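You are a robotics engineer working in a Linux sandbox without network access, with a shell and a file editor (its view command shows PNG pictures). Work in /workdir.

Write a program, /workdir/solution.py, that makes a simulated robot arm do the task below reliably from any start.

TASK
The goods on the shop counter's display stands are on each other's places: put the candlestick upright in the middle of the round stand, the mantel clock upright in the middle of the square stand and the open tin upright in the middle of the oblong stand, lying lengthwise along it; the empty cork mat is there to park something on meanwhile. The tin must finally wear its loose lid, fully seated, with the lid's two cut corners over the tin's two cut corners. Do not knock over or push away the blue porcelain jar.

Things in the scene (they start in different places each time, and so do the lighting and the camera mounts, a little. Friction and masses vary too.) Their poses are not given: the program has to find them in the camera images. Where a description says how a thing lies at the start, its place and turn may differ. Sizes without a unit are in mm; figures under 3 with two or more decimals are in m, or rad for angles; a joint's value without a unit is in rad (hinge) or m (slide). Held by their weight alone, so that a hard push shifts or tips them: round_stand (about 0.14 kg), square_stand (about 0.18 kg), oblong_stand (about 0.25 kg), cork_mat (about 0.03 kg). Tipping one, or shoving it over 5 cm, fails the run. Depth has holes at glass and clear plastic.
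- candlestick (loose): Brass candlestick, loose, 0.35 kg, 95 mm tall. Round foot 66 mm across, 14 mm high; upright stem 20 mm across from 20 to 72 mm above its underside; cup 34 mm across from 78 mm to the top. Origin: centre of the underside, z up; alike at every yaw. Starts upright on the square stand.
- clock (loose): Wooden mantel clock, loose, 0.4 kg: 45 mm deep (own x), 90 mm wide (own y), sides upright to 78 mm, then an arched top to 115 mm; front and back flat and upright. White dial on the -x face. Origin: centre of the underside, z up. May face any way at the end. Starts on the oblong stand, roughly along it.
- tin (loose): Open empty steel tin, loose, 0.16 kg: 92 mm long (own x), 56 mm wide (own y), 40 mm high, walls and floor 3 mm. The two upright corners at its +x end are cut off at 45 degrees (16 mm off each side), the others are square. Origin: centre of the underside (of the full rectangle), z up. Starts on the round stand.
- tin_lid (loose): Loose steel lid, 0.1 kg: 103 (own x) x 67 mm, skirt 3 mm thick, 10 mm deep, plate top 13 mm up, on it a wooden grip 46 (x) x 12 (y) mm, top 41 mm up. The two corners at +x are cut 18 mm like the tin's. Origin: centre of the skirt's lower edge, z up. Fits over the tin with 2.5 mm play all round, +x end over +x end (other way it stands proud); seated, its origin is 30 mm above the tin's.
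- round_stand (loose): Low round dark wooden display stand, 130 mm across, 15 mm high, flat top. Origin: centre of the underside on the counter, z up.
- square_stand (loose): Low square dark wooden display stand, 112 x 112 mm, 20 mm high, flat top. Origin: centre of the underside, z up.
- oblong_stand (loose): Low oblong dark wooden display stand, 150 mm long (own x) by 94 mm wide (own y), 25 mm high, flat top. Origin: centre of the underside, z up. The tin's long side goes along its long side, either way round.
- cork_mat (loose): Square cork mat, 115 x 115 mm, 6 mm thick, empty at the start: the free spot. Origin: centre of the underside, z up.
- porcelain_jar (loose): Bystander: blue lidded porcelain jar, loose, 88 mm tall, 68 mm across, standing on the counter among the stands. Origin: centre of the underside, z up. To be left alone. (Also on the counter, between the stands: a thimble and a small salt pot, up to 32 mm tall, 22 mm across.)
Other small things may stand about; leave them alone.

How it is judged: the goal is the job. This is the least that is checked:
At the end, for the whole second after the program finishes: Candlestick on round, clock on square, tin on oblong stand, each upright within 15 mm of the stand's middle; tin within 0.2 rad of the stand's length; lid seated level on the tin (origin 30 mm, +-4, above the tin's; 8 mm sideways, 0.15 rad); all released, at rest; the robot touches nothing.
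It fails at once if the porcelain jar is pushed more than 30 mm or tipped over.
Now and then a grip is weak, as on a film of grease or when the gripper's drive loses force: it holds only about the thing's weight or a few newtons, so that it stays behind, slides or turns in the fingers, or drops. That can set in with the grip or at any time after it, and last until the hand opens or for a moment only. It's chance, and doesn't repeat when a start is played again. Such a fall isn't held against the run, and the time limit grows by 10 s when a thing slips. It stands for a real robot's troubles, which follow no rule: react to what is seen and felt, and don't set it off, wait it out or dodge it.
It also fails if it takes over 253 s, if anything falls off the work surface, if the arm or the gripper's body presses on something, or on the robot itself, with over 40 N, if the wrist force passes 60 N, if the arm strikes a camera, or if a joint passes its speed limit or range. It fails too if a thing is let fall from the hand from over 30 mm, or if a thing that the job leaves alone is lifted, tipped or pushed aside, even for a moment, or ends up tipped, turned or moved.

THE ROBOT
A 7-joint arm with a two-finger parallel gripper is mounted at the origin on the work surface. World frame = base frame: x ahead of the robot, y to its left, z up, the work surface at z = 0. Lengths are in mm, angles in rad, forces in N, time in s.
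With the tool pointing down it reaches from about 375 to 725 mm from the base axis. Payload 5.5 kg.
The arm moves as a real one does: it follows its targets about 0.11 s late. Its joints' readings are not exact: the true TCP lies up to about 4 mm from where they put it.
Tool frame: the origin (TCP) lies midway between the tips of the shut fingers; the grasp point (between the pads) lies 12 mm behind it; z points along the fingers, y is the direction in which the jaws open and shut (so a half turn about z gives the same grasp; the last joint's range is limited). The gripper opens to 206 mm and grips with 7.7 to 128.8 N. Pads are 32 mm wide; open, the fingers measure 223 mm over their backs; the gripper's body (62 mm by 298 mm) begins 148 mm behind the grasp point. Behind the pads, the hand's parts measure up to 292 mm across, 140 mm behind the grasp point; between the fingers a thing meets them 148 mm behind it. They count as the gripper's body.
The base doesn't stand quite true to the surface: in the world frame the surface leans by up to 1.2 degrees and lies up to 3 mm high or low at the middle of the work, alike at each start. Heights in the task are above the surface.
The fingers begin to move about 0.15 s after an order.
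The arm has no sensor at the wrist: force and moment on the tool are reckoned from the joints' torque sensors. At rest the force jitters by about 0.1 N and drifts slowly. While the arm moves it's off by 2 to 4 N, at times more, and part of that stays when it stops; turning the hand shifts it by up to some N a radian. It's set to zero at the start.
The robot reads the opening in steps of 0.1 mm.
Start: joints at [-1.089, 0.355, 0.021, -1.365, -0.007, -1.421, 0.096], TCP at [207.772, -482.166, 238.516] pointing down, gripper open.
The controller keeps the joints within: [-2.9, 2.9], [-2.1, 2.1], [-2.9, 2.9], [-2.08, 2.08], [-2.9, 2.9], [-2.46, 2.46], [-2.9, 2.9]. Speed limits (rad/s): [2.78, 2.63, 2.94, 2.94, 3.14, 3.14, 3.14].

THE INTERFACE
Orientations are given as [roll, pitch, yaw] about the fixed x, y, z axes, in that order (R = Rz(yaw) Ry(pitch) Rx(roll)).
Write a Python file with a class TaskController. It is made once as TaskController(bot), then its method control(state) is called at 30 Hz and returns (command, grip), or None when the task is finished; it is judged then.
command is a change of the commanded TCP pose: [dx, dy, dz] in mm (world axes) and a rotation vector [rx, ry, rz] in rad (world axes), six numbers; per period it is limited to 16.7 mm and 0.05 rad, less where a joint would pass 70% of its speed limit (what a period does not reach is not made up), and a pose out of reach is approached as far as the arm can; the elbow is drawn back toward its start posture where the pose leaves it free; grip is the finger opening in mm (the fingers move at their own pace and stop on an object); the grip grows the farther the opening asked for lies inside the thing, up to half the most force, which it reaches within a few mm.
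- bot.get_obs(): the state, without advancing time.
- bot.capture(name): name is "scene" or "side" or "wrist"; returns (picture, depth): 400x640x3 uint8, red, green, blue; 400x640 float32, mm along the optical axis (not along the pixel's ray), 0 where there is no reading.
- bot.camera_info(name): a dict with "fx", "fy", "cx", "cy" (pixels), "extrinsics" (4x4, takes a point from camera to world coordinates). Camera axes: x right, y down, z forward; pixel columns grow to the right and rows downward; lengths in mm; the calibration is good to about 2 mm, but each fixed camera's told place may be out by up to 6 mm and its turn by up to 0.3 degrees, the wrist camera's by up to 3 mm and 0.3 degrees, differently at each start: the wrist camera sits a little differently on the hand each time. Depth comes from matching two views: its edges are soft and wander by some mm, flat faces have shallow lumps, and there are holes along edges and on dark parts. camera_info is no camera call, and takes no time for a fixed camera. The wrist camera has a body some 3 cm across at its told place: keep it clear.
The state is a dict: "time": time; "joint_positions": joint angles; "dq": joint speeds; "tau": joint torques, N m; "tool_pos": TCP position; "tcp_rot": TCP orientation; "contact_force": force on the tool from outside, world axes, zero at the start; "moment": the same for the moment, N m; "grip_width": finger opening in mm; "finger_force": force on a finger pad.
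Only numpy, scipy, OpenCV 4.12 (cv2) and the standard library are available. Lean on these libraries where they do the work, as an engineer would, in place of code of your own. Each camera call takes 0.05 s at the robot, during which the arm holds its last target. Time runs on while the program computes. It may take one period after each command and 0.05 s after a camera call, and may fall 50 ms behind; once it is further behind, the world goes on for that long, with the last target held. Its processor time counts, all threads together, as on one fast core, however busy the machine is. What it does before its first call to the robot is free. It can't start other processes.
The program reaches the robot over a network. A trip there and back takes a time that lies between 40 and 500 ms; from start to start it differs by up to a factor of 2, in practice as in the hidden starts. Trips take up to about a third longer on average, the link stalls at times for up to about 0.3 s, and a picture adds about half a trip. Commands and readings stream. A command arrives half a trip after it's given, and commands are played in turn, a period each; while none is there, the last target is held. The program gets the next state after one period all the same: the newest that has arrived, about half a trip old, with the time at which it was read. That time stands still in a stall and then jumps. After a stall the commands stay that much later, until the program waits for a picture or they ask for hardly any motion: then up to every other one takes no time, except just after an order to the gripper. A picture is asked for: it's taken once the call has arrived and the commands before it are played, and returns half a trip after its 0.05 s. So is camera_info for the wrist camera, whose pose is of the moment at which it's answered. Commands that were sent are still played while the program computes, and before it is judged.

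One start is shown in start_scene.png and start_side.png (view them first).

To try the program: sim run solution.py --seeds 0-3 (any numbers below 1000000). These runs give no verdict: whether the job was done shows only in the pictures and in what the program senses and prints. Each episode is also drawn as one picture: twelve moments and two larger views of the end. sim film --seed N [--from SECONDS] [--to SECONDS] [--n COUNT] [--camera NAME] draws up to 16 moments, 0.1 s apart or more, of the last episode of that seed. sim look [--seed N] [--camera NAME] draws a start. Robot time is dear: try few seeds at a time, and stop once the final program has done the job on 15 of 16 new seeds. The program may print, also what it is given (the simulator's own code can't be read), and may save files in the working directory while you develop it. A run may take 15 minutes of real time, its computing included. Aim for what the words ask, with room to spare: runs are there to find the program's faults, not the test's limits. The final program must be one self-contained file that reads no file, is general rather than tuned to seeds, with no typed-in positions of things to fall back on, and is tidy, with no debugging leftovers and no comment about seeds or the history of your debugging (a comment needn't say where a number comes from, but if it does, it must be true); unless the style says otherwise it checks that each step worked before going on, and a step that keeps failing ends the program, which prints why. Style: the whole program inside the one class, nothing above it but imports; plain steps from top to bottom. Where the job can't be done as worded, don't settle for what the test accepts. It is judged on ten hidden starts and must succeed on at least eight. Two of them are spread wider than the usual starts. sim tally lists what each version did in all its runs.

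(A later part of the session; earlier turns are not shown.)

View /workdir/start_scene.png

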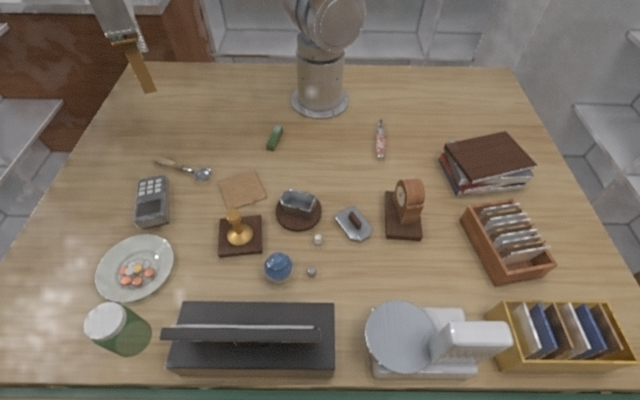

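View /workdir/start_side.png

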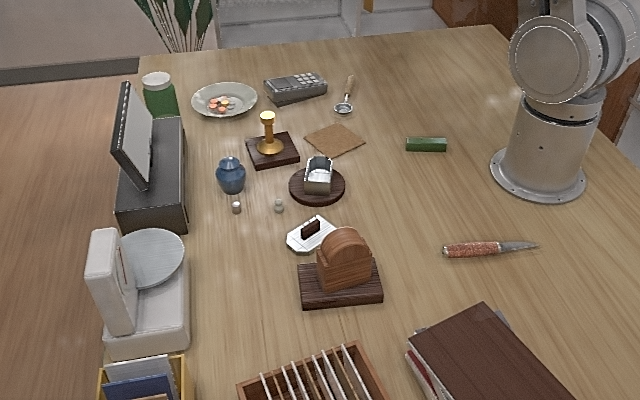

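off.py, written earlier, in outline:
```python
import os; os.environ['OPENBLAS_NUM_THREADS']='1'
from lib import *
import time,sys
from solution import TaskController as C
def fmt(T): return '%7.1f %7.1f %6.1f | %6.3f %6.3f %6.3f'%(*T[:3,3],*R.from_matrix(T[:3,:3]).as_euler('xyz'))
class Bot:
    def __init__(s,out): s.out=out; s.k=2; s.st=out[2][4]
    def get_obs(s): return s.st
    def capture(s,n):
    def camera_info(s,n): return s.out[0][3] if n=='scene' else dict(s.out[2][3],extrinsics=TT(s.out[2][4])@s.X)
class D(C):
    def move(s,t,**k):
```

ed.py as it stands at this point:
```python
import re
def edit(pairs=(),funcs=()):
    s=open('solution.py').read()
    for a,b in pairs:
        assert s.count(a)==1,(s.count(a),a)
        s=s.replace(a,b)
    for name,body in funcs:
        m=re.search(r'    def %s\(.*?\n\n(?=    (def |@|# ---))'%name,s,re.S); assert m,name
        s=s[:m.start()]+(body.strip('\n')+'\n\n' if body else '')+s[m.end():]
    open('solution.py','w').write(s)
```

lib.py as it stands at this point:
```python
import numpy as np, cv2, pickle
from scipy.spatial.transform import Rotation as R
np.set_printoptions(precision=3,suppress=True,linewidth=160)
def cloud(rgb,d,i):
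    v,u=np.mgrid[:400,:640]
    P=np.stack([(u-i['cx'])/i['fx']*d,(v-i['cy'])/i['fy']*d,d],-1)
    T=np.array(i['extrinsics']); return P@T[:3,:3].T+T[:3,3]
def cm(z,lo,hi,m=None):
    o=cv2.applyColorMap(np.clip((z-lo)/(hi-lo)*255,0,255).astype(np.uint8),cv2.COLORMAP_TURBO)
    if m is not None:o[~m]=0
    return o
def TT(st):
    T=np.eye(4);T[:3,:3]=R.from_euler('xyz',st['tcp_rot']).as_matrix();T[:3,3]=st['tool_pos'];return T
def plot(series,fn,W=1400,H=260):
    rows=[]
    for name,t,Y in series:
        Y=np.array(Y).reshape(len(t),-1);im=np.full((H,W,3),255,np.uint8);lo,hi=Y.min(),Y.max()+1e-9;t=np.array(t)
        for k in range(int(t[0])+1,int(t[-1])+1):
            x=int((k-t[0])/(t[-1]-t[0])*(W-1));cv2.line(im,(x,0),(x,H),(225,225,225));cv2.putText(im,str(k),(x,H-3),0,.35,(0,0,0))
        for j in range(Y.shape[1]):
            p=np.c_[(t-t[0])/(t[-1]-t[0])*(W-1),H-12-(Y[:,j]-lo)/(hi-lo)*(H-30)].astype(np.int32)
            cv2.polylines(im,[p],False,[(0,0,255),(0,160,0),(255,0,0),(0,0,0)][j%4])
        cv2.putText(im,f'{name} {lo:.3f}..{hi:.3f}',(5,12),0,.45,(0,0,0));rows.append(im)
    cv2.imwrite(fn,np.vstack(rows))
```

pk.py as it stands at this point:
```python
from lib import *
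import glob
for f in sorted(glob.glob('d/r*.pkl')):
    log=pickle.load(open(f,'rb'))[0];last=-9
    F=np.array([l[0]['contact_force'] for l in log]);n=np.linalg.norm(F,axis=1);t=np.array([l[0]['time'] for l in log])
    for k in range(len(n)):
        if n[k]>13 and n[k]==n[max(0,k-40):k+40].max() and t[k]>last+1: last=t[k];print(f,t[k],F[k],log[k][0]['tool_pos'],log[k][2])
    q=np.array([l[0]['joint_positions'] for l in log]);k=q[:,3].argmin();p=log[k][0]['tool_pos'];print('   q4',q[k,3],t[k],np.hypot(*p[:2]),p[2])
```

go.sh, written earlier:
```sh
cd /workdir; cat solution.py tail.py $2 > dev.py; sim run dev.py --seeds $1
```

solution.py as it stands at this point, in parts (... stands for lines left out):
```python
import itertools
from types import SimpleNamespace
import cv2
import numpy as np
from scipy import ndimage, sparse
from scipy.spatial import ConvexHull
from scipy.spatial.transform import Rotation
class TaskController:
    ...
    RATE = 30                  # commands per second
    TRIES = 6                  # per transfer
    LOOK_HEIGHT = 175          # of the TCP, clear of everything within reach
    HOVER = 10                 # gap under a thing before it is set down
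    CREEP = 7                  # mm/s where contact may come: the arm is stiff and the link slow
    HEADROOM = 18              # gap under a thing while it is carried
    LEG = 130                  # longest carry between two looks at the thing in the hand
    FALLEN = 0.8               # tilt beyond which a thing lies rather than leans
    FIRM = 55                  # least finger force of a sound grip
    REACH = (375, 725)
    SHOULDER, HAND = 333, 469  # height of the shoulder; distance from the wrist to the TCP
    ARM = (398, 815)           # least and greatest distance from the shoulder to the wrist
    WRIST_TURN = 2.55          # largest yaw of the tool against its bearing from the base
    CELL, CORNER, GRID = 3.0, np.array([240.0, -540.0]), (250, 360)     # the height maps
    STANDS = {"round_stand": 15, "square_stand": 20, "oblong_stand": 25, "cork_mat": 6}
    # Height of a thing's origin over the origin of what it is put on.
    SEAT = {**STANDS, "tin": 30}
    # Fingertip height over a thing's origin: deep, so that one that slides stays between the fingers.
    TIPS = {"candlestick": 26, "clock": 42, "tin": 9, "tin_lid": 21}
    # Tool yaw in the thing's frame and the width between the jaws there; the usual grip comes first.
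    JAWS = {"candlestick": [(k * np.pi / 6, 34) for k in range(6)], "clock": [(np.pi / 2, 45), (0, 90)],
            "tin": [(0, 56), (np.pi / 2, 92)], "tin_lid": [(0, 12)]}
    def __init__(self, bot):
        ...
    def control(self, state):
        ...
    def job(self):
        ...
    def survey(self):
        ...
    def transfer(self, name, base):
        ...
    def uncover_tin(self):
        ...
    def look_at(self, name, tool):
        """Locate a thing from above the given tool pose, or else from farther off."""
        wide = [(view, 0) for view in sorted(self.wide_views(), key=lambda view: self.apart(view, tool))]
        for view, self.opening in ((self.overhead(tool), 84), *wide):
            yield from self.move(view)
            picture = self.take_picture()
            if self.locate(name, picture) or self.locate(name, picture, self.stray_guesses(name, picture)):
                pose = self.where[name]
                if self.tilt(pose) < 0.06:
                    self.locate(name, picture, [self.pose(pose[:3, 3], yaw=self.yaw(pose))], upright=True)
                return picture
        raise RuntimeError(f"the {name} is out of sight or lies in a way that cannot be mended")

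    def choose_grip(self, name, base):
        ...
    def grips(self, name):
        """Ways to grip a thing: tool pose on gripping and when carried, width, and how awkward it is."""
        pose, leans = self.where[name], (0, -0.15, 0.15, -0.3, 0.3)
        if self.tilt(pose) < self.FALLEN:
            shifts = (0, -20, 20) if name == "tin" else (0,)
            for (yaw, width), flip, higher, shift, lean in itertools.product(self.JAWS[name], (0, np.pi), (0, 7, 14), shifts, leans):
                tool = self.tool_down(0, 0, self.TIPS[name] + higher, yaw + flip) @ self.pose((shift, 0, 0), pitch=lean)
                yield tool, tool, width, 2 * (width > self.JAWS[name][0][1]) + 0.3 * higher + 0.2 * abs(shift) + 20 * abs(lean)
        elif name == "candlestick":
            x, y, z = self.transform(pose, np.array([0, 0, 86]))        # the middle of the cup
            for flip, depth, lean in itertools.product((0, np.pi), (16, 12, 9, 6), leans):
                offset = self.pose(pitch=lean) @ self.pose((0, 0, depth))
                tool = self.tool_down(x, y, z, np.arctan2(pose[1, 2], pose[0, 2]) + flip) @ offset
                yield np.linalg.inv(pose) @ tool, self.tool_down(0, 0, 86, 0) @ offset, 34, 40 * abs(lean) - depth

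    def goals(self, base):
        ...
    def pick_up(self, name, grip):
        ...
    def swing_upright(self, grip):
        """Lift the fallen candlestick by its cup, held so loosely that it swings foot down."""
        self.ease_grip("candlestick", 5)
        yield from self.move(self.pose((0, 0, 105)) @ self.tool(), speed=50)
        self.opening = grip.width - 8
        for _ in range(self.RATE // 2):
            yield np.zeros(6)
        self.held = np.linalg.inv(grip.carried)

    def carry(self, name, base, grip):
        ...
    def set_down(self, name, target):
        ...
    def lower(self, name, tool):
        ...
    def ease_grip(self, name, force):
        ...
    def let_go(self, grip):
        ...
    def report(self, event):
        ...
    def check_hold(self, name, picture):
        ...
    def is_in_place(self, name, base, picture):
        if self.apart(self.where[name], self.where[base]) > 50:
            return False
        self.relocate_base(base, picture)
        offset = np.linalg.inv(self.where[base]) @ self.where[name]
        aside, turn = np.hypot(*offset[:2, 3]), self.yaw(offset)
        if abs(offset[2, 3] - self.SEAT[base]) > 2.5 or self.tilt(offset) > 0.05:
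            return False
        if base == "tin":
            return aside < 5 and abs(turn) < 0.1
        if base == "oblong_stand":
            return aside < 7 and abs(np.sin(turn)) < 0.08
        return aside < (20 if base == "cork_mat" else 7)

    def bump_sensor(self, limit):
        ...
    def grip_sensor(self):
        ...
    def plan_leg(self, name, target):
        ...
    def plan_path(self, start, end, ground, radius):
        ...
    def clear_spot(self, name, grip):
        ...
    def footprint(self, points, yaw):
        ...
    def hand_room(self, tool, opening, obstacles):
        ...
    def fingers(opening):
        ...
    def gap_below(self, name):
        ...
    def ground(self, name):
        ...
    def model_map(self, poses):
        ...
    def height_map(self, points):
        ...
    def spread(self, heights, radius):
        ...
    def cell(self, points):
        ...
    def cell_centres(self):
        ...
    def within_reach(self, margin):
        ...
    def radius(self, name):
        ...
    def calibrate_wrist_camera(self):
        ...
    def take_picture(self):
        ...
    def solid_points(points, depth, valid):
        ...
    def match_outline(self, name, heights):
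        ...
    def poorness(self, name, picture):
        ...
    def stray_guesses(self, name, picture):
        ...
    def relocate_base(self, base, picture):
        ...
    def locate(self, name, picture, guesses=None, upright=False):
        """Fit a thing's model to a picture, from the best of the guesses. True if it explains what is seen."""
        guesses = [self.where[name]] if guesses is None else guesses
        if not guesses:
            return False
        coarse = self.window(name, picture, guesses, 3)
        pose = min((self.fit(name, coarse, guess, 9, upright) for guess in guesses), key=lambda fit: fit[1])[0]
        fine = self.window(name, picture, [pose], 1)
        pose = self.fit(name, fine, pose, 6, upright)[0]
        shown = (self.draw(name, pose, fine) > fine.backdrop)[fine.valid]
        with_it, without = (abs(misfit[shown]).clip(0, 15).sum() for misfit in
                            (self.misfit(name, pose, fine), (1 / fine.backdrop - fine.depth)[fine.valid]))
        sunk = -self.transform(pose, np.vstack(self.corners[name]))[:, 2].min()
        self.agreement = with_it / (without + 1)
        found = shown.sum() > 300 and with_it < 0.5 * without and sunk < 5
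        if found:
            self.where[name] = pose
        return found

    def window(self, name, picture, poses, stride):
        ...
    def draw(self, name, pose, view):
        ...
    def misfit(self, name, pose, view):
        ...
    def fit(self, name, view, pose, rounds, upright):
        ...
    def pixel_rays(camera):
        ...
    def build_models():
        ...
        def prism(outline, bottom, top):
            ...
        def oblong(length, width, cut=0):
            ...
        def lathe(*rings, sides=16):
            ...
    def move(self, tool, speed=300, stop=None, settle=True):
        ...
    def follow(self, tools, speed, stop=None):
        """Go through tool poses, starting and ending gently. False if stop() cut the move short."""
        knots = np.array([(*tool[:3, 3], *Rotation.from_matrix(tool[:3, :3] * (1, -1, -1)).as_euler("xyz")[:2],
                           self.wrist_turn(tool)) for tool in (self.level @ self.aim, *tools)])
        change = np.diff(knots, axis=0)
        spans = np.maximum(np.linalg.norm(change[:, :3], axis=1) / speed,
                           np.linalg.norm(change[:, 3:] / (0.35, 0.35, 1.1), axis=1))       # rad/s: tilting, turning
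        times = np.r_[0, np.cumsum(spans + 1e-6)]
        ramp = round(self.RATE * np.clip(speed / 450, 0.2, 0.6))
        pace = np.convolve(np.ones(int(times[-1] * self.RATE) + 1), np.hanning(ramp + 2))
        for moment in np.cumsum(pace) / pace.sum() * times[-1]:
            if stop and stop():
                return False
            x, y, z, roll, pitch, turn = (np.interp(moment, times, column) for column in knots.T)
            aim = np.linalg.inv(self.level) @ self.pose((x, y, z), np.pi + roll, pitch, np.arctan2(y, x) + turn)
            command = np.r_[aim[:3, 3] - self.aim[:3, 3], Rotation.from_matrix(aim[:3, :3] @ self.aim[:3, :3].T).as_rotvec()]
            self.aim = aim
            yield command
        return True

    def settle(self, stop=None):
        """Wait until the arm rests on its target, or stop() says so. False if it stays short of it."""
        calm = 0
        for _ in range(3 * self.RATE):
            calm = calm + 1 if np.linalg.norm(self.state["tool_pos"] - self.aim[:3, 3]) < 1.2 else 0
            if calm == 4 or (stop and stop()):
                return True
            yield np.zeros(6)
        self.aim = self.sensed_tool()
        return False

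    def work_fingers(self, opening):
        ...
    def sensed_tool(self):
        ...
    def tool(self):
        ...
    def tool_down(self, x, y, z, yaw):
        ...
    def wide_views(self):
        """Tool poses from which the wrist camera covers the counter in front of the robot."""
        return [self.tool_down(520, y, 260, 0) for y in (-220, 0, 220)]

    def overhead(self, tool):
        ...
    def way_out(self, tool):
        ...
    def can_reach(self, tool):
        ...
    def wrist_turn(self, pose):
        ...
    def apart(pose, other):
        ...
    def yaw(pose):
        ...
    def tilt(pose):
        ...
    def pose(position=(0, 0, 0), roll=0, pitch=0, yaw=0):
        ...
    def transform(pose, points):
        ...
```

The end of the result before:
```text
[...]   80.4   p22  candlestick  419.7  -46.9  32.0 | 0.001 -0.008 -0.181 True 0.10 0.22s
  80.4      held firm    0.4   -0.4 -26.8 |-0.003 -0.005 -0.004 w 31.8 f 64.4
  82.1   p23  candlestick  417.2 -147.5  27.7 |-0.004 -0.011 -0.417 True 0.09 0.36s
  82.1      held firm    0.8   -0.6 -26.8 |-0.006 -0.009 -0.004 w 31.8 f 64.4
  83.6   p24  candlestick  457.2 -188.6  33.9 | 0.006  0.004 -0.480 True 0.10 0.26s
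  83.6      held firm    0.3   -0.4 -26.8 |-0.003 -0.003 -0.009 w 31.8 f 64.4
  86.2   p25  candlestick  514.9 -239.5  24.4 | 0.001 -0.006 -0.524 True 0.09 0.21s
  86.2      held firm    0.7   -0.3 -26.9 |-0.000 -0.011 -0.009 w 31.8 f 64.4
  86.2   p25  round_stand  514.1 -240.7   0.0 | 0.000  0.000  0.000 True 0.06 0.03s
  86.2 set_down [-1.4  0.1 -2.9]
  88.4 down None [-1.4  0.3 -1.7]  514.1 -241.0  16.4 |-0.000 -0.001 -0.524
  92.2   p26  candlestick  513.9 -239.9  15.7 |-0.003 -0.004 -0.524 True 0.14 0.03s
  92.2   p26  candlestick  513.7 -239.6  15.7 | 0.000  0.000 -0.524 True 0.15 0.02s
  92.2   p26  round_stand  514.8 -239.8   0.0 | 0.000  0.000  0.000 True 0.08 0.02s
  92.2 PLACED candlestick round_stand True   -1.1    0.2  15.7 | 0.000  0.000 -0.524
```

```bash
cd /workdir; cat > dbg.py <<'E'
from off import *
log,pics,clutter,mount,cam=pickle.load(open('d/r3736.pkl','rb'))
class B:
    def get_obs(s):return log[-1][0]
c=C(B());c.clutter=clutter;c.where=pics[-1][5];c.where['candlestick']=c.pose((424.9,-114.1,35.9),3.115,1.364,-.515)
g=c.ground('candlestick')
for tool,car,w,a in list(c.grips('candlestick'))[:20]:
    T=c.where['candlestick']@tool;print(fmt(T),c.wrist_turn(T).round(2),c.hand_room(T,50,g).round(1),c.can_reach(T))
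print(fmt(c.where['round_stand']))
E
python3 dbg.py
```

```text
  350.5   -74.6    2.2 |  3.142  0.000  2.654 2.86 -12.8 False
  352.7   -75.8    2.4 |  3.142  0.150  2.654 2.87 -13.5 False
  348.4   -73.5    2.4 |  3.142 -0.150  2.654 2.86 -15.3 True
  354.7   -76.9    3.0 |  3.142  0.300  2.654 2.87 -15.6 False
  346.4   -72.4    3.0 |  3.142 -0.300  2.654 2.86 -17.4 True
  350.5   -74.6    6.2 |  3.142  0.000  2.654 2.86 -8.8 False
  352.1   -75.5    6.4 |  3.142  0.150  2.654 2.86 -9.5 False
  349.0   -73.8    6.4 |  3.142 -0.150  2.654 2.86 -11.3 True
  353.7   -76.3    6.8 |  3.142  0.300  2.654 2.87 -10.0 False
  347.4   -73.0    6.8 |  3.142 -0.300  2.654 2.86 -13.5 True
  350.5   -74.6    9.2 |  3.142  0.000  2.654 2.86 -5.8 False
  351.7   -75.3    9.3 |  3.142  0.150  2.654 2.86 -6.5 False
  349.4   -74.0    9.3 |  3.142 -0.150  2.654 2.86 -8.3 True
  352.9   -75.9    9.7 |  3.142  0.300  2.654 2.87 -7.1 False
  348.2   -73.4    9.7 |  3.142 -0.300  2.654 2.86 -10.7 True
  350.5   -74.6   12.2 |  3.142  0.000  2.654 2.86 -2.8 False
  351.3   -75.1   12.3 |  3.142  0.150  2.654 2.86 -3.6 False
  349.8   -74.2   12.3 |  3.142 -0.150  2.654 2.86 -5.4 True
  352.1   -75.5   12.5 |  3.142  0.300  2.654 2.86 -4.3 False
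  349.0   -73.8   12.5 |  3.142 -0.300  2.654 2.86 -7.8 True
  425.4   -26.3    0.0 |  0.000  0.000  0.000
```

```bash
cd /workdir; python3 - <<'E'
from ed import edit
edit(pairs=[('''            x, y, z = self.transform(pose, np.array([0, 0, 86]))        # the middle of the cup
            for flip, depth, lean in itertools.product((0, np.pi), (16, 12, 9, 6), leans):
''','''            for cup, flip, depth, lean in itertools.product((86, 100), (0, np.pi), (16, 12, 9), leans):
                x, y, z = self.transform(pose, np.array([0, 0, cup]))
'''),
('''self.tool_down(0, 0, 86, 0) @ offset, 34, 40 * abs(lean) - depth''','''self.tool_down(0, 0, 86, 0) @ offset, 34, cup + 40 * abs(lean) - depth''')])
E
cat > x4.py <<'E'
D=TaskController
class TaskController(D):
    def job(s):
        yield from s.survey()
        n='candlestick'
        yield from s.look_at(n, s.where[n] @ s.choose_grip(n,'cork_mat').tool)
        g=s.choose_grip(n,'cork_mat')
        yield from s.pick_up(n,g)
        free=(s.spread(s.ground(n),85)==0)&s.within_reach(40)
        c=s.cell_centres()[free];c=c[np.linalg.norm(c-s.where[n][:2,3],axis=1).argmin()]
        T=s.tool();b=np.arctan2(c[1],c[0]);yaw=b+np.pi/2
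        yield from s.move(s.overhead(T));yield from s.move(s.tool_down(*c,175,yaw))
        d=np.array([np.cos(yaw),np.sin(yaw)]);c=c-45*d
        yield from s.move(s.tool_down(*c,29,yaw));yield from s.work_fingers(60)
        yield from s.move(s.tool_down(*c,120,yaw));yield from s.move(s.tool_down(*(c-45*d),120,yaw));yield from s.work_fingers(0)
        yield from s.move(s.tool_down(*(c-45*d),62,yaw));yield from s.move(s.tool_down(*(c+32*d),62,yaw),speed=120)
        yield from s.move(s.overhead(s.tool()));s.held=None;s.where[n]=s.pose((*c,0))
        yield from s.look_at(n,s.tool())
        yield from s.transfer(n,'cork_mat')
E
rm d/r*; sh go.sh 11-12 x4.py; tail -n +11 d/r*.txt
```

```text
seed 11: ran (81.36 s, 2.31 s of it while the program computed)
  peaks (forces smoothed over 0.04 s; joint_speed as a share of its limit): {'wrist_N': 5.72, 'joint_speed': 0.34}
  printed:
       79.7 candlestick cork_mat True   -1.7   -1.6   6.9 | 0.000  0.000  1.572
    tag 3736 end 78.7917 maxq [1.09 0.74 0.34 1.97 0.12 1.53 1.72]
seed 12: ran (69.73 s, 2.44 s of it while the program computed)
  peaks (forces smoothed over 0.04 s; joint_speed as a share of its limit): {'wrist_N': 12.96, 'joint_speed': 0.35}
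  printed:
       68.2 candlestick cork_mat True   -3.3   -1.4   6.8 | 0.000  0.000  1.568
    tag 4922 end 67.5 maxq [1.09 0.79 0.34 1.96 0.12 1.55 1.73]
seed 11 drawn, picture: /workdir/pics/film_33_11.png
seed 12 drawn, picture: /workdir/pics/film_33_12.png
2 run
==> d/r3736.txt <==
  18.4 pick candlestick    0.0    0.0  26.0 | 3.142  0.000 -0.524 34 64
  23.4 picked True 31.779000000000003 64.40015640633646
  46.3   p4  candlestick  354.7 -229.2   0.0 | 0.000  0.000  0.000 False 21.75 0.10s
  46.3   p4  candlestick  385.7 -170.6   0.8 |-0.003 -0.004  1.571 True 0.15 1.05s
  46.3   p4  candlestick  385.5 -170.9   0.9 | 0.000  0.000  1.571 True 0.14 0.06s
  50.8   p5  candlestick  383.7 -170.7   0.7 |-0.006  0.002  1.571 True 0.14 0.12s
  50.8   p5  candlestick  383.3 -170.5   0.9 | 0.000  0.000  1.571 True 0.14 0.03s
  50.8 pick candlestick    0.0    0.0  26.0 | 3.142  0.000 -1.571 34 64
  55.9 picked True 31.779000000000003 64.40063166897744
  56.8   p6  candlestick  385.3 -171.3  18.2 |-0.009 -0.004  1.570 True 0.10 0.24s
  56.8      held firm   -0.0    0.2 -26.3 |-0.004 -0.001  1.571 w 31.8 f 64.4
  58.9   p7  candlestick  482.6 -153.2  39.5 |-0.007  0.003  1.556 True 0.09 0.20s
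  58.9      held firm    0.2    0.2 -26.4 |-0.009 -0.002  1.570 w 31.8 f 64.4
  60.9   p8  candlestick  581.9 -150.0  38.1 | 0.002  0.001  1.487 True 0.10 0.18s
  60.9      held firm    0.1    0.4 -26.3 |-0.004  0.000  1.570 w 31.8 f 64.4
  62.8   p9  candlestick  626.0  -70.7  16.8 | 0.001 -0.004  1.525 True 0.09 0.30s
  62.8      held firm    0.2    0.2 -26.5 |-0.011 -0.004  1.570 w 31.8 f 64.4
  64.9   p10  candlestick  573.1   -1.7  26.2 | 0.005  0.003  1.533 True 0.10 0.29s
  64.9      held firm   -0.2    0.3 -26.3 |-0.003 -0.001  1.571 w 31.8 f 64.4
  67.0   p11  candlestick  483.1   52.9  34.2 |-0.003  0.000  1.532 True 0.10 0.27s
  67.0      held firm   -0.1    0.1 -26.3 |-0.004  0.001  1.571 w 31.8 f 64.4
  69.1   p12  candlestick  399.2  144.1  24.4 |-0.002 -0.003  1.672 True 0.09 0.39s
  69.1      held firm    0.0    0.3 -26.3 |-0.005 -0.002  1.587 w 31.8 f 64.4
  72.4   p13  candlestick  371.9  241.5  16.6 |-0.005 -0.000  1.758 True 0.09 0.27s
  72.4      held firm    0.2    0.5 -26.3 |-0.007 -0.000  1.587 w 31.8 f 64.4
  72.4   p13     cork_mat  371.8  238.9   0.0 | 0.000  0.000  0.187 True 0.11 0.06s
  72.4 set_down [ 1.2 -0.6 -1.8]
  75.0 down None [ 1.   0.4 -2.1]  372.0  238.5   7.5 |-0.001  0.000  1.758
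  79.7   p14  candlestick  370.4  237.5   6.7 |-0.009 -0.006  1.758 True 0.13 0.09s
  79.7   p14  candlestick  369.9  237.0   6.9 | 0.000  0.000  1.758 True 0.14 0.03s
  79.7   p14     cork_mat  371.3  238.9   0.0 | 0.000  0.000  0.186 True 0.15 0.05s
  79.7 PLACED candlestick cork_mat True   -1.7   -1.6   6.9 | 0.000  0.000  1.572

==> d/r4922.txt <==
  15.7 pick candlestick    0.0    0.0  26.0 | 3.142  0.000 -0.524 34 64
  20.2 picked True 31.779000000000003 64.4001520058373
  40.0   p4  candlestick  377.2 -189.1   0.0 | 0.000  0.000  0.000 False 20.20 0.15s
  40.0   p4  candlestick  377.2 -189.1   0.0 | 0.000  0.000  0.000 False 0.42 1.61s
  43.6   p5  candlestick  377.2 -189.1   0.0 | 0.000  0.000  0.000 False 0.76 0.09s
  43.6   p5  candlestick  404.1 -126.7   1.0 |-0.002 -0.005  0.524 True 0.13 1.12s
  43.6   p5  candlestick  404.0 -126.8   1.0 | 0.000  0.000  0.524 True 0.13 0.02s
  46.7   p6  candlestick  400.4 -129.3   0.7 |-0.003  0.003  0.524 True 0.16 0.08s
  46.7   p6  candlestick  400.5 -129.0   0.7 | 0.000  0.000  0.524 True 0.16 0.02s
  46.7 pick candlestick    0.0    0.0  26.0 | 3.142  0.000 -1.047 34 64
  51.2 picked True 31.779000000000003 64.39961909185513
  51.8   p7  candlestick  404.4 -130.9  18.5 |-0.006 -0.013  0.505 True 0.10 0.36s
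  51.8      held firm    2.1    0.2 -25.8 |-0.005 -0.008  1.030 w 31.8 f 64.4
  53.7   p8  candlestick  431.9  -26.3  33.3 |-0.010 -0.010  0.896 True 0.10 0.28s
  53.7      held firm    2.8    0.0 -26.0 |-0.010 -0.016  1.030 w 31.8 f 64.4
  55.6   p9  candlestick  537.0   -6.4  57.1 | 0.003  0.003  1.080 True 0.10 0.22s
  55.6      held firm    2.3    0.6 -25.9 |-0.007 -0.011  1.030 w 31.8 f 64.4
  57.3   p10  candlestick  605.5   27.7  38.2 |-0.003  0.009  1.226 True 0.11 0.25s
  57.3      held firm    2.4    0.0 -25.9 |-0.010 -0.001  1.025 w 31.8 f 64.4
  58.9   p11  candlestick  604.4  108.1  38.7 | 0.012 -0.021  1.469 True 0.11 0.27s
  58.9      held firm    2.0    0.1 -25.9 | 0.002 -0.019  1.027 w 31.8 f 64.4
  61.8   p12  candlestick  569.6  199.4  16.2 |-0.016  0.011  1.717 True 0.09 0.24s
  61.8      held firm    2.7    0.1 -26.1 |-0.013 -0.008  1.000 w 31.8 f 64.4
  61.8   p12     cork_mat  568.8  199.2   0.0 | 0.000  0.000  0.181 True 0.14 0.05s
  61.8 set_down [-0.5 -1.1 -4.1]
  64.1 down None [ 0.5 -0.4 -2. ]  569.2  198.9   7.6 |-0.001 -0.001  1.752
  68.2   p13  candlestick  565.8  198.6   6.9 |-0.001  0.002  1.752 True 0.15 0.10s
  68.2   p13  candlestick  565.7  198.6   6.8 | 0.000  0.000  1.752 True 0.15 0.02s
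  68.2   p13     cork_mat  568.7  200.7   0.0 | 0.000  0.000  0.184 True 0.16 0.02s
  68.2 PLACED candlestick cork_mat True   -3.3   -1.4   6.8 | 0.000  0.000  1.568
```

```bash
cd /workdir; sed -i 's/s.tool_down(\*(c-45\*d),62,yaw));yield from s.move(s.tool_down(\*(c+32\*d),62,yaw),speed=120)/s.tool_down(*(c-45*d),84,yaw));yield from s.follow([s.tool_down(*(c+5*d),84,yaw),s.tool_down(*(c+45*d),66,yaw)],260)/' x4.py; rm d/r*; sh go.sh 11-12 x4.py; tail -n +13 d/r*.txt | cut -c1-110
```

```text
seed 11: ran (79.56 s, 2.37 s of it while the program computed)
  peaks (forces smoothed over 0.04 s; joint_speed as a share of its limit): {'wrist_N': 5.69, 'joint_speed': 0.34}
  printed:
       77.8 candlestick cork_mat True   -1.5   -1.5   6.7 | 0.000  0.000  1.571
    tag 3736 end 77.0167 maxq [1.09 0.72 0.34 1.97 0.12 1.53 1.71]
seed 12: ran (66.63 s, 2.06 s of it while the program computed)
  peaks (forces smoothed over 0.04 s; joint_speed as a share of its limit): {'wrist_N': 13.76, 'joint_speed': 0.35}
  printed:
       65.1 candlestick cork_mat True   -0.8   -0.9   6.7 | 0.000  0.000  1.569
    tag 4922 end 64.45 maxq [1.09 0.79 0.34 1.96 0.12 1.54 1.72]
seed 11 drawn, picture: /workdir/pics/film_35_11.png
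seed 12 drawn, picture: /workdir/pics/film_35_12.png
2 run
==> d/r3736.txt <==
  44.5   p4  candlestick  354.7 -229.2   0.0 | 0.000  0.000  0.000 False 21.32 0.14s
  44.5   p4  candlestick  392.3 -161.2   0.9 | 0.002  0.015  1.571 True 0.17 2.15s
  44.5   p4  candlestick  392.4 -160.2   1.2 | 0.000  0.000  1.571 True 0.18 0.04s
  48.9   p5  candlestick  390.0 -160.3   0.6 |-0.006  0.001  1.571 True 0.13 0.10s
  48.9   p5  candlestick  389.6 -160.3   0.8 | 0.000  0.000  1.571 True 0.13 0.09s
  48.9 pick candlestick    0.0    0.0  26.0 | 3.142  0.000 -1.571 34 64
  53.9 picked True 31.671999999999997 64.4002534259721
  54.9   p6  candlestick  391.4 -161.0  18.7 |-0.012 -0.003  1.568 True 0.10 0.24s
  54.9      held firm    0.9    0.4 -25.9 |-0.007 -0.002  1.570 w 31.7 f 64.4
  57.0   p7  candlestick  491.3 -153.6  39.2 |-0.005  0.004  1.536 True 0.10 0.33s
  57.0      held firm    1.0    0.3 -25.9 |-0.009 -0.001  1.570 w 31.7 f 64.4
  59.0   p8  candlestick  591.5 -144.3  37.8 | 0.000  0.001  1.478 True 0.10 0.33s
  59.0      held firm    0.9    0.4 -26.0 |-0.008  0.001  1.570 w 31.7 f 64.4
  61.0   p9  candlestick  623.2  -43.6  15.8 | 0.001 -0.003  1.518 True 0.09 0.25s
  61.0      held firm    1.1    0.5 -26.1 |-0.013 -0.002  1.562 w 31.7 f 64.4
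  62.9   p10  candlestick  554.7    5.3  34.5 |-0.001  0.001  1.511 True 0.09 0.34s
  62.9      held firm    0.6    0.5 -25.9 |-0.007 -0.001  1.562 w 31.7 f 64.4
  65.0   p11  candlestick  473.9   62.8  34.2 |-0.001 -0.003  1.536 True 0.11 0.30s
  65.0      held firm    0.7    0.3 -26.0 |-0.007 -0.002  1.562 w 31.7 f 64.4
  67.1   p12  candlestick  395.3  153.4  24.3 |-0.001 -0.002  1.663 True 0.10 0.25s
  67.1      held firm    0.8    0.3 -25.9 |-0.007 -0.003  1.562 w 31.7 f 64.4
  70.5   p13  candlestick  371.9  241.6  16.6 |-0.004 -0.006  1.764 True 0.09 0.30s
  70.5      held firm    0.9    0.5 -26.0 |-0.008 -0.007  1.568 w 31.7 f 64.4
  70.5   p13     cork_mat  371.7  238.7   0.0 | 0.000  0.000  0.183 True 0.11 0.04s
  70.5 set_down [ 1.7 -1.3 -1.9]
  73.0 down None [ 1.9 -0.5 -1. ]  371.9  238.3   7.6 |-0.001  0.000  1.753
  77.8   p14  candlestick  370.3  237.5   6.5 |-0.009 -0.007  1.753 True 0.12 0.16s
  77.8   p14  candlestick  369.8  237.0   6.7 | 0.000  0.000  1.753 True 0.12 0.08s
  77.8   p14     cork_mat  371.1  238.8   0.0 | 0.000  0.000  0.183 True 0.16 0.09s
  77.8 PLACED candlestick cork_mat True   -1.5   -1.5   6.7 | 0.000  0.000  1.571

==> d/r4922.txt <==
  40.3   p4  candlestick  377.2 -189.1   0.0 | 0.000  0.000  0.000 False 22.13 0.18s
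  40.3   p4  candlestick  407.1 -115.6   0.5 |-0.016  0.015  0.524 True 0.18 2.09s
  40.3   p4  candlestick  407.3 -114.3   1.0 | 0.000  0.000  0.524 True 0.18 0.04s
  45.2   p5  candlestick  408.6 -116.9   0.6 |-0.015 -0.004  0.524 True 0.13 0.17s
  45.2   p5  candlestick  407.9 -116.0   1.0 | 0.000  0.000  0.524 True 0.15 0.07s
  45.2 pick candlestick    0.0    0.0  26.0 | 3.142  0.000 -1.047 34 64
  49.8 picked True 31.779000000000003 64.40018699471693
  50.5   p6  candlestick  410.9 -117.6  18.5 |-0.005 -0.010  0.523 True 0.10 0.27s
  50.5      held firm    1.3   -0.1 -26.7 |-0.004 -0.003  1.047 w 31.8 f 64.4
  52.2   p7  candlestick  440.4  -17.9  33.2 |-0.016  0.002  0.899 True 0.11 0.22s
  52.2      held firm    1.8   -0.5 -26.8 |-0.015  0.001  1.049 w 31.8 f 64.4
  54.0   p8  candlestick  546.6   -8.4  57.9 | 0.007 -0.002  1.070 True 0.11 0.25s
  54.0      held firm    1.4   -0.4 -26.7 |-0.007  0.002  1.049 w 31.8 f 64.4
  55.9   p9  candlestick  609.5   83.5  38.6 |-0.009  0.004  1.389 True 0.10 0.44s
  55.9      held firm    1.4   -0.5 -26.7 |-0.017  0.007  1.055 w 31.8 f 64.4
  58.9   p10  candlestick  569.3  199.4  17.0 | 0.000 -0.013  1.737 True 0.10 0.38s
  58.9      held firm    1.8   -0.2 -26.9 |-0.012 -0.004  1.048 w 31.8 f 64.4
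  58.9   p10     cork_mat  569.0  199.3   0.0 | 0.000  0.000  0.181 True 0.13 0.05s
  58.9 set_down [-0.4 -1.  -4.4]
  61.3 down None [-0.4 -0.8 -3.3]  569.3  199.0   7.4 |-0.001 -0.000  1.752
  65.1   p11  candlestick  568.7  199.9   6.5 |-0.009 -0.004  1.752 True 0.14 0.12s
  65.1   p11  candlestick  568.2  199.6   6.7 | 0.000  0.000  1.752 True 0.14 0.07s
  65.1   p11     cork_mat  568.9  200.6   0.0 | 0.000  0.000  0.183 True 0.16 0.03s
  65.1 PLACED candlestick cork_mat True   -0.8   -0.9   6.7 | 0.000  0.000  1.569
```

```bash
cd /workdir; python3 - <<'E'
s=open('x4.py').read()
a=s.index("        yield from s.move(s.tool_down(*c,120,yaw))");b=s.index("        yield from s.move(s.overhead(s.tool()));s.held")
s=s[:a]+"""        yield from s.move(s.tool_down(*c,70,yaw))
        P=lambda z,p:s.tool_down(*c,z,yaw)@s.pose(pitch=p)@s.pose((0,0,15))
        yield from s.move(P(86,-.55));yield from s.work_fingers(26)
        yield from s.move(P(104,-.55));yield from s.move(P(104,.2));yield from s.move(P(72,.65));yield from s.work_fingers(80)
"""+s[b:]
open('x4.py','w').write(s.replace("c=c-45*d","c=c+20*d"))
E
rm d/r*; sh go.sh 11-12 x4.py; tail -n +13 d/r*.txt | cut -c1-110
```

```text
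seed 11: ran (113.24 s, 2.7 s of it while the program computed)
  peaks (forces smoothed over 0.04 s; joint_speed as a share of its limit): {'wrist_N': 5.71, 'joint_speed': 0.34}
  printed:
    68 s: the candlestick is slipping.
       77.8 candlestick cork_mat False  -75.6 -424.0   0.9 | 0.000  0.000  0.906
    78 s: the candlestick is not yet in place on the cork_mat.
      111.5 candlestick cork_mat True   -0.2   -0.6   6.8 | 0.000  0.000  1.563
    tag 3736 end 110.6 maxq [1.09 0.73 0.34 1.99 0.58 1.53 2.35]
seed 12: ran (96.56 s, 2.11 s of it while the program computed)
  peaks (forces smoothed over 0.04 s; joint_speed as a share of its limit): {'wrist_N': 15.67, 'joint_speed': 0.35}
  printed:
    61 s: the candlestick is slipping.
       68.8 candlestick cork_mat False -237.4 -317.0   0.7 | 0.000  0.000  1.024
    69 s: the candlestick is not yet in place on the cork_mat.
       95.0 candlestick cork_mat True   -1.4    0.1   6.8 | 0.000  0.000  1.558
    tag 4922 end 94.4 maxq [1.09 0.79 0.34 1.98 0.58 1.54 2.35]
seed 11 drawn, picture: /workdir/pics/film_37_11.png
seed 12 drawn, picture: /workdir/pics/film_37_12.png
2 run
==> d/r3736.txt <==
  54.8   p4  candlestick  384.0 -171.1   0.0 | 0.000  0.000  0.000 False 0.87 0.13s
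  54.8   p4  candlestick  411.9 -116.2  34.2 |-2.827  1.380  1.420 True 0.15 2.06s
  58.0   p5  candlestick  413.0 -116.1  35.2 |-2.847  1.364  1.392 True 0.15 0.21s
  58.0 pick candlestick   11.7    0.7  88.4 | 0.000  1.373  0.061 34 64
  67.4 picked True 33.384 4.247035589432926
  68.2   p6  candlestick  375.6 -190.4  31.0 | 0.002 -0.054  1.092 True 0.11 0.31s
  68.2      held slipping    1.5   -0.3 -81.1 | 0.002 -0.051  0.000 w 32.5 f 64.4
  70.6   p7  candlestick  375.0 -189.0  10.3 |-0.009 -0.009  1.080 True 0.09 0.31s
  70.6      held firm    1.9   -0.4 -81.1 |-0.006 -0.059 -0.012 w 32.5 f 64.4
  70.6 set_down [ 1.4  1.5 -1.9]
  73.1 down None [ 1.6  1.  -0.6]  375.1 -189.7   1.6 | 0.000  0.000  1.093
  77.8   p8  candlestick  375.8 -188.7   0.7 | 0.004 -0.007  1.093 True 0.13 0.15s
  77.8   p8  candlestick  375.8 -189.2   0.9 | 0.000  0.000  1.093 True 0.14 0.04s
  77.8 PLACED candlestick cork_mat False  -75.6 -424.0   0.9 | 0.000  0.000  0.906
  81.4   p9  candlestick  375.3 -188.1   0.6 |-0.001 -0.003  1.093 True 0.14 0.11s
  81.4   p9  candlestick  375.2 -188.2   0.7 | 0.000  0.000  1.093 True 0.14 0.04s
  81.4 pick candlestick    0.0    0.0  26.0 | 3.142  0.000 -1.047 34 64
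  86.2 picked True 31.779000000000003 64.40053481794166
  87.2   p10  candlestick  376.0 -188.8  19.7 |-0.009 -0.010  1.092 True 0.09 0.28s
  87.2      held firm   -0.4    0.4 -26.3 |-0.002 -0.005  1.047 w 31.8 f 64.4
  89.4   p11  candlestick  474.1 -152.6  38.4 |-0.008 -0.003  1.153 True 0.09 0.23s
  89.4      held firm    0.0    0.6 -26.4 |-0.008 -0.009  1.012 w 31.8 f 64.4
  91.4   p12  candlestick  572.8 -152.5  37.0 | 0.009 -0.003  1.153 True 0.10 0.24s
  91.4      held firm   -0.2    0.6 -26.4 | 0.001 -0.011  1.011 w 31.8 f 64.4
  93.5   p13  candlestick  626.0  -79.9  21.3 |-0.002  0.006  1.242 True 0.09 0.24s
  93.5      held firm   -0.1    0.4 -26.5 |-0.008 -0.007  1.007 w 31.8 f 64.4
  95.4   p14  candlestick  581.8   -8.9  21.9 | 0.007 -0.001  1.313 True 0.10 0.17s
  95.4      held firm   -0.3    0.5 -26.4 |-0.002 -0.007  1.007 w 31.8 f 64.4
  97.4   p15  candlestick  491.2   43.9  34.1 |-0.004  0.010  1.350 True 0.10 0.21s
  97.4      held firm   -0.5    0.2 -26.3 |-0.004  0.004  0.983 w 31.8 f 64.4
  99.6   p16  candlestick  400.2  145.6  24.1 |-0.006 -0.005  1.566 True 0.10 0.36s
  99.6      held firm   -0.2    0.2 -26.4 |-0.010 -0.001  0.981 w 31.8 f 64.4
 103.1   p17  candlestick  371.9  241.8  17.2 |-0.000 -0.009  1.739 True 0.08 0.30s
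 103.1      held firm   -0.1    0.5 -26.5 |-0.006 -0.006  0.962 w 31.8 f 64.4
 103.1   p17     cork_mat  372.6  237.9   0.0 | 0.000  0.000  0.184 True 0.12 0.03s
 103.1 set_down [ 0.8  0.6 -2.7]
 105.9 down None [ 1.4  1.8 -1.5]  373.2  237.9   7.6 |-0.001 -0.001  1.755
 111.5   p18  candlestick  372.4  237.5   6.6 |-0.002 -0.013  1.755 True 0.16 0.16s
 111.5   p18  candlestick  372.4  236.9   6.8 | 0.000  0.000  1.755 True 0.15 0.04s
 111.5   p18     cork_mat  372.6  237.5   0.0 | 0.000  0.000  0.192 True 0.14 0.02s
 111.5 PLACED candlestick cork_mat True   -0.2   -0.6   6.8 | 0.000  0.000  1.563

==> d/r4922.txt <==
  48.9   p4  candlestick  400.0 -128.3   0.0 | 0.000  0.000  0.000 False 1.15 0.11s
  48.9   p4  candlestick  422.5  -69.4  34.0 | 2.987  1.381  1.039 True 0.15 1.58s
  51.3   p5  candlestick  422.9  -69.0  34.3 | 2.986  1.380  1.039 True 0.16 0.08s
  51.3 pick candlestick   11.8   -0.4  88.2 | 0.000  1.383 -0.030 34 64
  59.9 picked True 33.384 3.987132039055723
  60.5   p6  candlestick  390.6 -152.2  29.1 | 0.001  0.010  1.197 True 0.12 0.24s
  60.5      held slipping   -4.3    0.3 -82.7 | 0.001  0.012  0.000 w 32.2 f 64.4
  63.0   p7  candlestick  389.8 -152.6   9.7 | 0.001 -0.009  1.202 True 0.10 0.29s
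  63.0      held firm   -3.8    0.4 -82.9 | 0.001  0.004  0.005 w 32.2 f 64.4
  63.0 set_down [ 0.7 -0.8 -4. ]
  65.1 down None [ 0.7  0.1 -2.8]  389.9 -153.8   1.4 | 0.000 -0.000  1.197
  68.8   p8  candlestick  389.7 -153.5   0.5 |-0.002 -0.009  1.197 True 0.14 0.06s
  68.8   p8  candlestick  389.3 -154.0   0.7 | 0.000  0.000  1.197 True 0.15 0.04s
  68.8 PLACED candlestick cork_mat False -237.4 -317.0   0.7 | 0.000  0.000  1.024
  72.5   p9  candlestick  391.7 -157.0   0.5 |-0.012  0.010  1.197 True 0.14 0.08s
  72.5   p9  candlestick  391.3 -156.1   0.8 | 0.000  0.000  1.197 True 0.14 0.08s
  72.5 pick candlestick    0.0    0.0  26.0 | 3.142  0.000 -1.571 34 64
  77.1 picked True 31.779000000000003 64.40000558861527
  77.7   p10  candlestick  393.9 -158.0  18.5 |-0.012 -0.002  1.196 True 0.09 0.27s
  77.7      held firm    0.9   -0.5 -26.7 |-0.006  0.003  1.571 w 31.8 f 64.4
  79.5   p11  candlestick  411.3  -70.9  33.1 | 0.001  0.001  1.377 True 0.10 0.36s
  79.5      held firm    0.9   -0.5 -26.6 |-0.003  0.004  1.571 w 31.8 f 64.4
  81.2   p12  candlestick  475.0    2.0  59.6 |-0.008  0.000  1.520 True 0.11 0.30s
  81.2      held firm    0.7   -0.6 -26.6 |-0.003  0.006  1.571 w 31.8 f 64.4
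  82.9   p13  candlestick  573.2   -6.5  47.9 | 0.003 -0.005  1.469 True 0.11 0.32s
  82.9      held firm    0.8   -0.5 -26.7 |-0.005 -0.001  1.571 w 31.8 f 64.4
  84.8   p14  candlestick  608.8   91.8  38.9 |-0.003  0.003  1.598 True 0.10 0.30s
  84.8      held firm    1.0   -0.5 -26.7 |-0.007  0.003  1.572 w 31.8 f 64.4
  87.9   p15  candlestick  568.9  199.1  16.6 |-0.002 -0.002  1.744 True 0.09 0.25s
  87.9      held firm    1.0   -0.3 -26.8 |-0.007  0.002  1.572 w 31.8 f 64.4
  87.9   p15     cork_mat  569.0  199.0   0.0 | 0.000  0.000  0.175 True 0.13 0.06s
  87.9 set_down [-1.1 -0.4 -3.9]
  90.2 down None [-0.8 -0.5 -3.2]  569.1  198.7   7.5 |-0.001  0.000  1.745
  95.0   p16  candlestick  568.0  199.2   6.7 |-0.004  0.006  1.745 True 0.14 0.09s
  95.0   p16  candlestick  567.7  199.5   6.8 | 0.000  0.000  1.745 True 0.15 0.05s
  95.0   p16     cork_mat  569.0  199.7   0.0 | 0.000  0.000  0.188 True 0.17 0.08s
  95.0 PLACED candlestick cork_mat True   -1.4    0.1   6.8 | 0.000  0.000  1.558
```

```bash
cd /workdir; cat > rc.py <<'E'
from lib import *
import glob
for f in sorted(glob.glob('d/r*.pkl')):
    log=pickle.load(open(f,'rb'))[0]
    A=R.from_matrix([l[1][:3,:3] for l in log]);st=(A[1:]*A[:-1].inv()).magnitude()
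    print(f,'max step %.4f'%st.max(),'final rot err %.4f'%(A[-1]*R.from_euler('xyz',log[-1][0]['tcp_rot']).inv()).magnitude())
E
python3 rc.py
python3 - <<'E'
from ed import edit
edit(pairs=[
('''        spans = np.maximum(np.linalg.norm(change[:, :3], axis=1) / speed,
                           np.linalg.norm(change[:, 3:] / (0.35, 0.35, 1.1), axis=1))       # rad/s: tilting, turning
''','''        turning = abs(change[:, 5]) + np.linalg.norm(change[:, :2], axis=1) / self.REACH[0]
        spans = np.max([np.linalg.norm(change[:, :3], axis=1) / speed, turning / self.TURN_RATE,
                        np.linalg.norm(change[:, 3:5], axis=1) / self.TILT_RATE], axis=0)
'''),
('''    CREEP =''','''    TURN_RATE, TILT_RATE = 1.35, 0.35      # rad/s; together within the limit of a command
    CREEP ='''),
('''            calm = calm + 1 if np.linalg.norm(self.state["tool_pos"] - self.aim[:3, 3]) < 1.2 else 0
''','''            error = self.sensed_tool() - self.aim
            calm = calm + 1 if np.linalg.norm(error[:3, 3]) < 1.2 and abs(error[:3, :3]).max() < 0.008 else 0
'''),
('(0, 0, 105)','(0, 0, 98)'),
('if self.tilt(pose) < 0.06:','if self.tilt(pose) < (0.03 if name == "tin_lid" else 0.09):'),
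('or self.tilt(offset) > 0.05:','or self.tilt(offset) > 0.03:'),
('np.array([240.0, -540.0]), (250, 360)','np.array([150.0, -570.0]), (280, 380)'),
('''        return [self.tool_down(520, y, 260, 0) for y in (-220, 0, 220)]''','''        return [self.pose(yaw=bearing) @ self.tool_down(540, 0, 310, 0) for bearing in (-0.42, 0, 0.42)]'''),
('''        self.agreement = with_it / (without + 1)
''',''),
])
E
cat > x5.py <<'E'
D=TaskController
class TaskController(D):
    bad=True
    def set_down(s,name,target):
        if name=='tin_lid' and s.bad:
            s.bad=False;print('  spoil');target=target@s.pose((6,0,0) if int(s.tag)%4 else (0,5,0))
        yield from D.set_down(s,name,target)
E
rm d/r*; sh go.sh 13-14 x5.py; python3 rc.py; python3 pk.py; head -8 d/r*.txt
```

```text
d/r3736.pkl max step 0.0365 final rot err 0.0010
d/r4922.pkl max step 0.0364 final rot err 0.0008
seed 13: ran (228.75 s, 6.4 s of it while the program computed)
  peaks (forces smoothed over 0.04 s; joint_speed as a share of its limit): {'wrist_N': 22.28, 'joint_speed': 0.35}
  printed:
    24 s: the tin is slipping.
       28.7 tin cork_mat False  281.8   94.1  15.0 | 0.000  0.000  0.041
    29 s: the tin is not yet in place on the cork_mat.
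       53.6 tin cork_mat True   -0.8    0.5   5.8 | 0.000  0.000 -1.562
       76.2 candlestick round_stand True    0.9   -0.4  16.1 | 0.000  0.000 -0.001
      100.8 clock square_stand True    0.2    0.5  20.2 | 0.000  0.000 -0.009
      129.8 tin oblong_stand True   -0.1   -0.8  25.1 | 0.000  0.000  0.011
      spoil
      161.8 tin_lid tin False    3.2   -0.7  34.7 |-0.000  0.110 -0.008
    162 s: the tin_lid is not yet in place on the tin.
      191.4 tin_lid cork_mat True   -0.2   -0.6   5.9 | 0.000  0.000 -1.593
      196.3 tin oblong_stand True    0.0   -0.8  25.0 | 0.000  0.000 -0.006
      227.0 tin_lid tin True   -1.0   -1.1  30.0 | 0.000  0.000  0.025
    Done: the goods are on their stands and the lid is on the tin.
    tag 6682 end 226.1167 maxq [1.09 0.97 0.43 1.9  0.26 1.82 1.35]
seed 14: ran (148.86 s, 4.35 s of it while the program computed)
  peaks (forces smoothed over 0.04 s; joint_speed as a share of its limit): {'wrist_N': 12.33, 'joint_speed': 0.33}
  printed:
       39.5 tin cork_mat True   -0.7    0.4   5.8 | 0.000  0.000  0.015
       68.8 candlestick round_stand True   -1.0   -0.8  16.1 | 0.000  0.000  0.524
       92.7 clock square_stand True   -0.9   -0.4  20.3 | 0.000  0.000  1.578
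      119.2 tin oblong_stand True    1.6    0.8  24.9 | 0.000  0.000  0.004
      spoil
      147.1 tin_lid tin True    3.3    1.0  29.9 | 0.000  0.000  0.017
    Done: the goods are on their stands and the lid is on the tin.
    tag 6134 end 146.275 maxq [1.09 0.84 0.32 1.96 0.14 1.64 1.75]
seed 13 drawn, picture: /workdir/pics/film_39_13.png
seed 14 drawn, picture: /workdir/pics/film_39_14.png
2 run
d/r6134.pkl max step 0.0388 final rot err 0.0012
d/r6682.pkl max step 0.0410 final rot err 0.0014
d/r6134.pkl 142.3167 [-1.184  0.34  13.61 ] [ 383.132 -181.34    78.099] 15.736
   q4 -1.9584040623018548 109.9917 427.74130200162864 42.31803624798072
d/r6682.pkl 157.8083 [ 3.854 -1.263 22.937] [646.453 260.158  74.733] 42.0
   q4 -1.8976688710770737 109.075 440.3440283792452 12.49577752671
==> d/r6134.txt <==
  13.3   p2          tin  563.1  250.1  14.8 | 0.000  0.000  1.285 True 0.00 1.27s
  13.3   p2        clock  390.5 -188.7  24.9 | 0.000  0.000  0.993 True 0.00 0.50s
  13.3   p2  candlestick  622.7 -194.2  20.7 | 0.000  0.000  0.000 True 0.00 0.04s
  13.3   p2      tin_lid  676.2  116.1  -0.2 | 0.000  0.000  2.774 True 0.00 0.58s
  13.3   p2     cork_mat  562.0   -6.3   0.0 | 0.000  0.000  1.440 True 0.00 0.03s
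  13.3   p2 oblong_stand  386.7 -182.1   0.0 | 0.000  0.000  2.755 True 0.00 0.04s
  13.3   p2 square_stand  619.7 -201.0   0.0 | 0.000  0.000  0.194 True 0.00 0.04s
  13.3   p2  round_stand  571.6  244.2   0.0 | 0.000  0.000  0.000 True 0.00 0.04s

==> d/r6682.txt <==
  13.4   p2          tin  704.9  -41.0  15.0 | 0.000  0.000  0.011 True 0.00 1.09s
  13.4   p2        clock  633.0  260.7  25.2 | 0.000  0.000  2.124 True 0.00 0.50s
  13.4   p2  candlestick  542.6  105.1  21.3 | 0.000  0.000  0.000 True 0.00 0.07s
  13.4   p2      tin_lid  649.3 -215.2  -0.1 | 0.000  0.000 -0.809 True 0.00 0.50s
  13.4   p2     cork_mat  423.0 -132.2   0.0 | 0.000  0.000 -0.012 True 0.00 0.04s
  13.4   p2 oblong_stand  637.3  259.0   0.0 | 0.000  0.000  0.284 True 0.00 0.03s
  13.4   p2 square_stand  548.0  107.6   0.0 | 0.000  0.000  1.112 True 0.00 0.04s
  13.4   p2  round_stand  698.3  -34.2   0.0 | 0.000  0.000  0.000 True 0.00 0.05s
```

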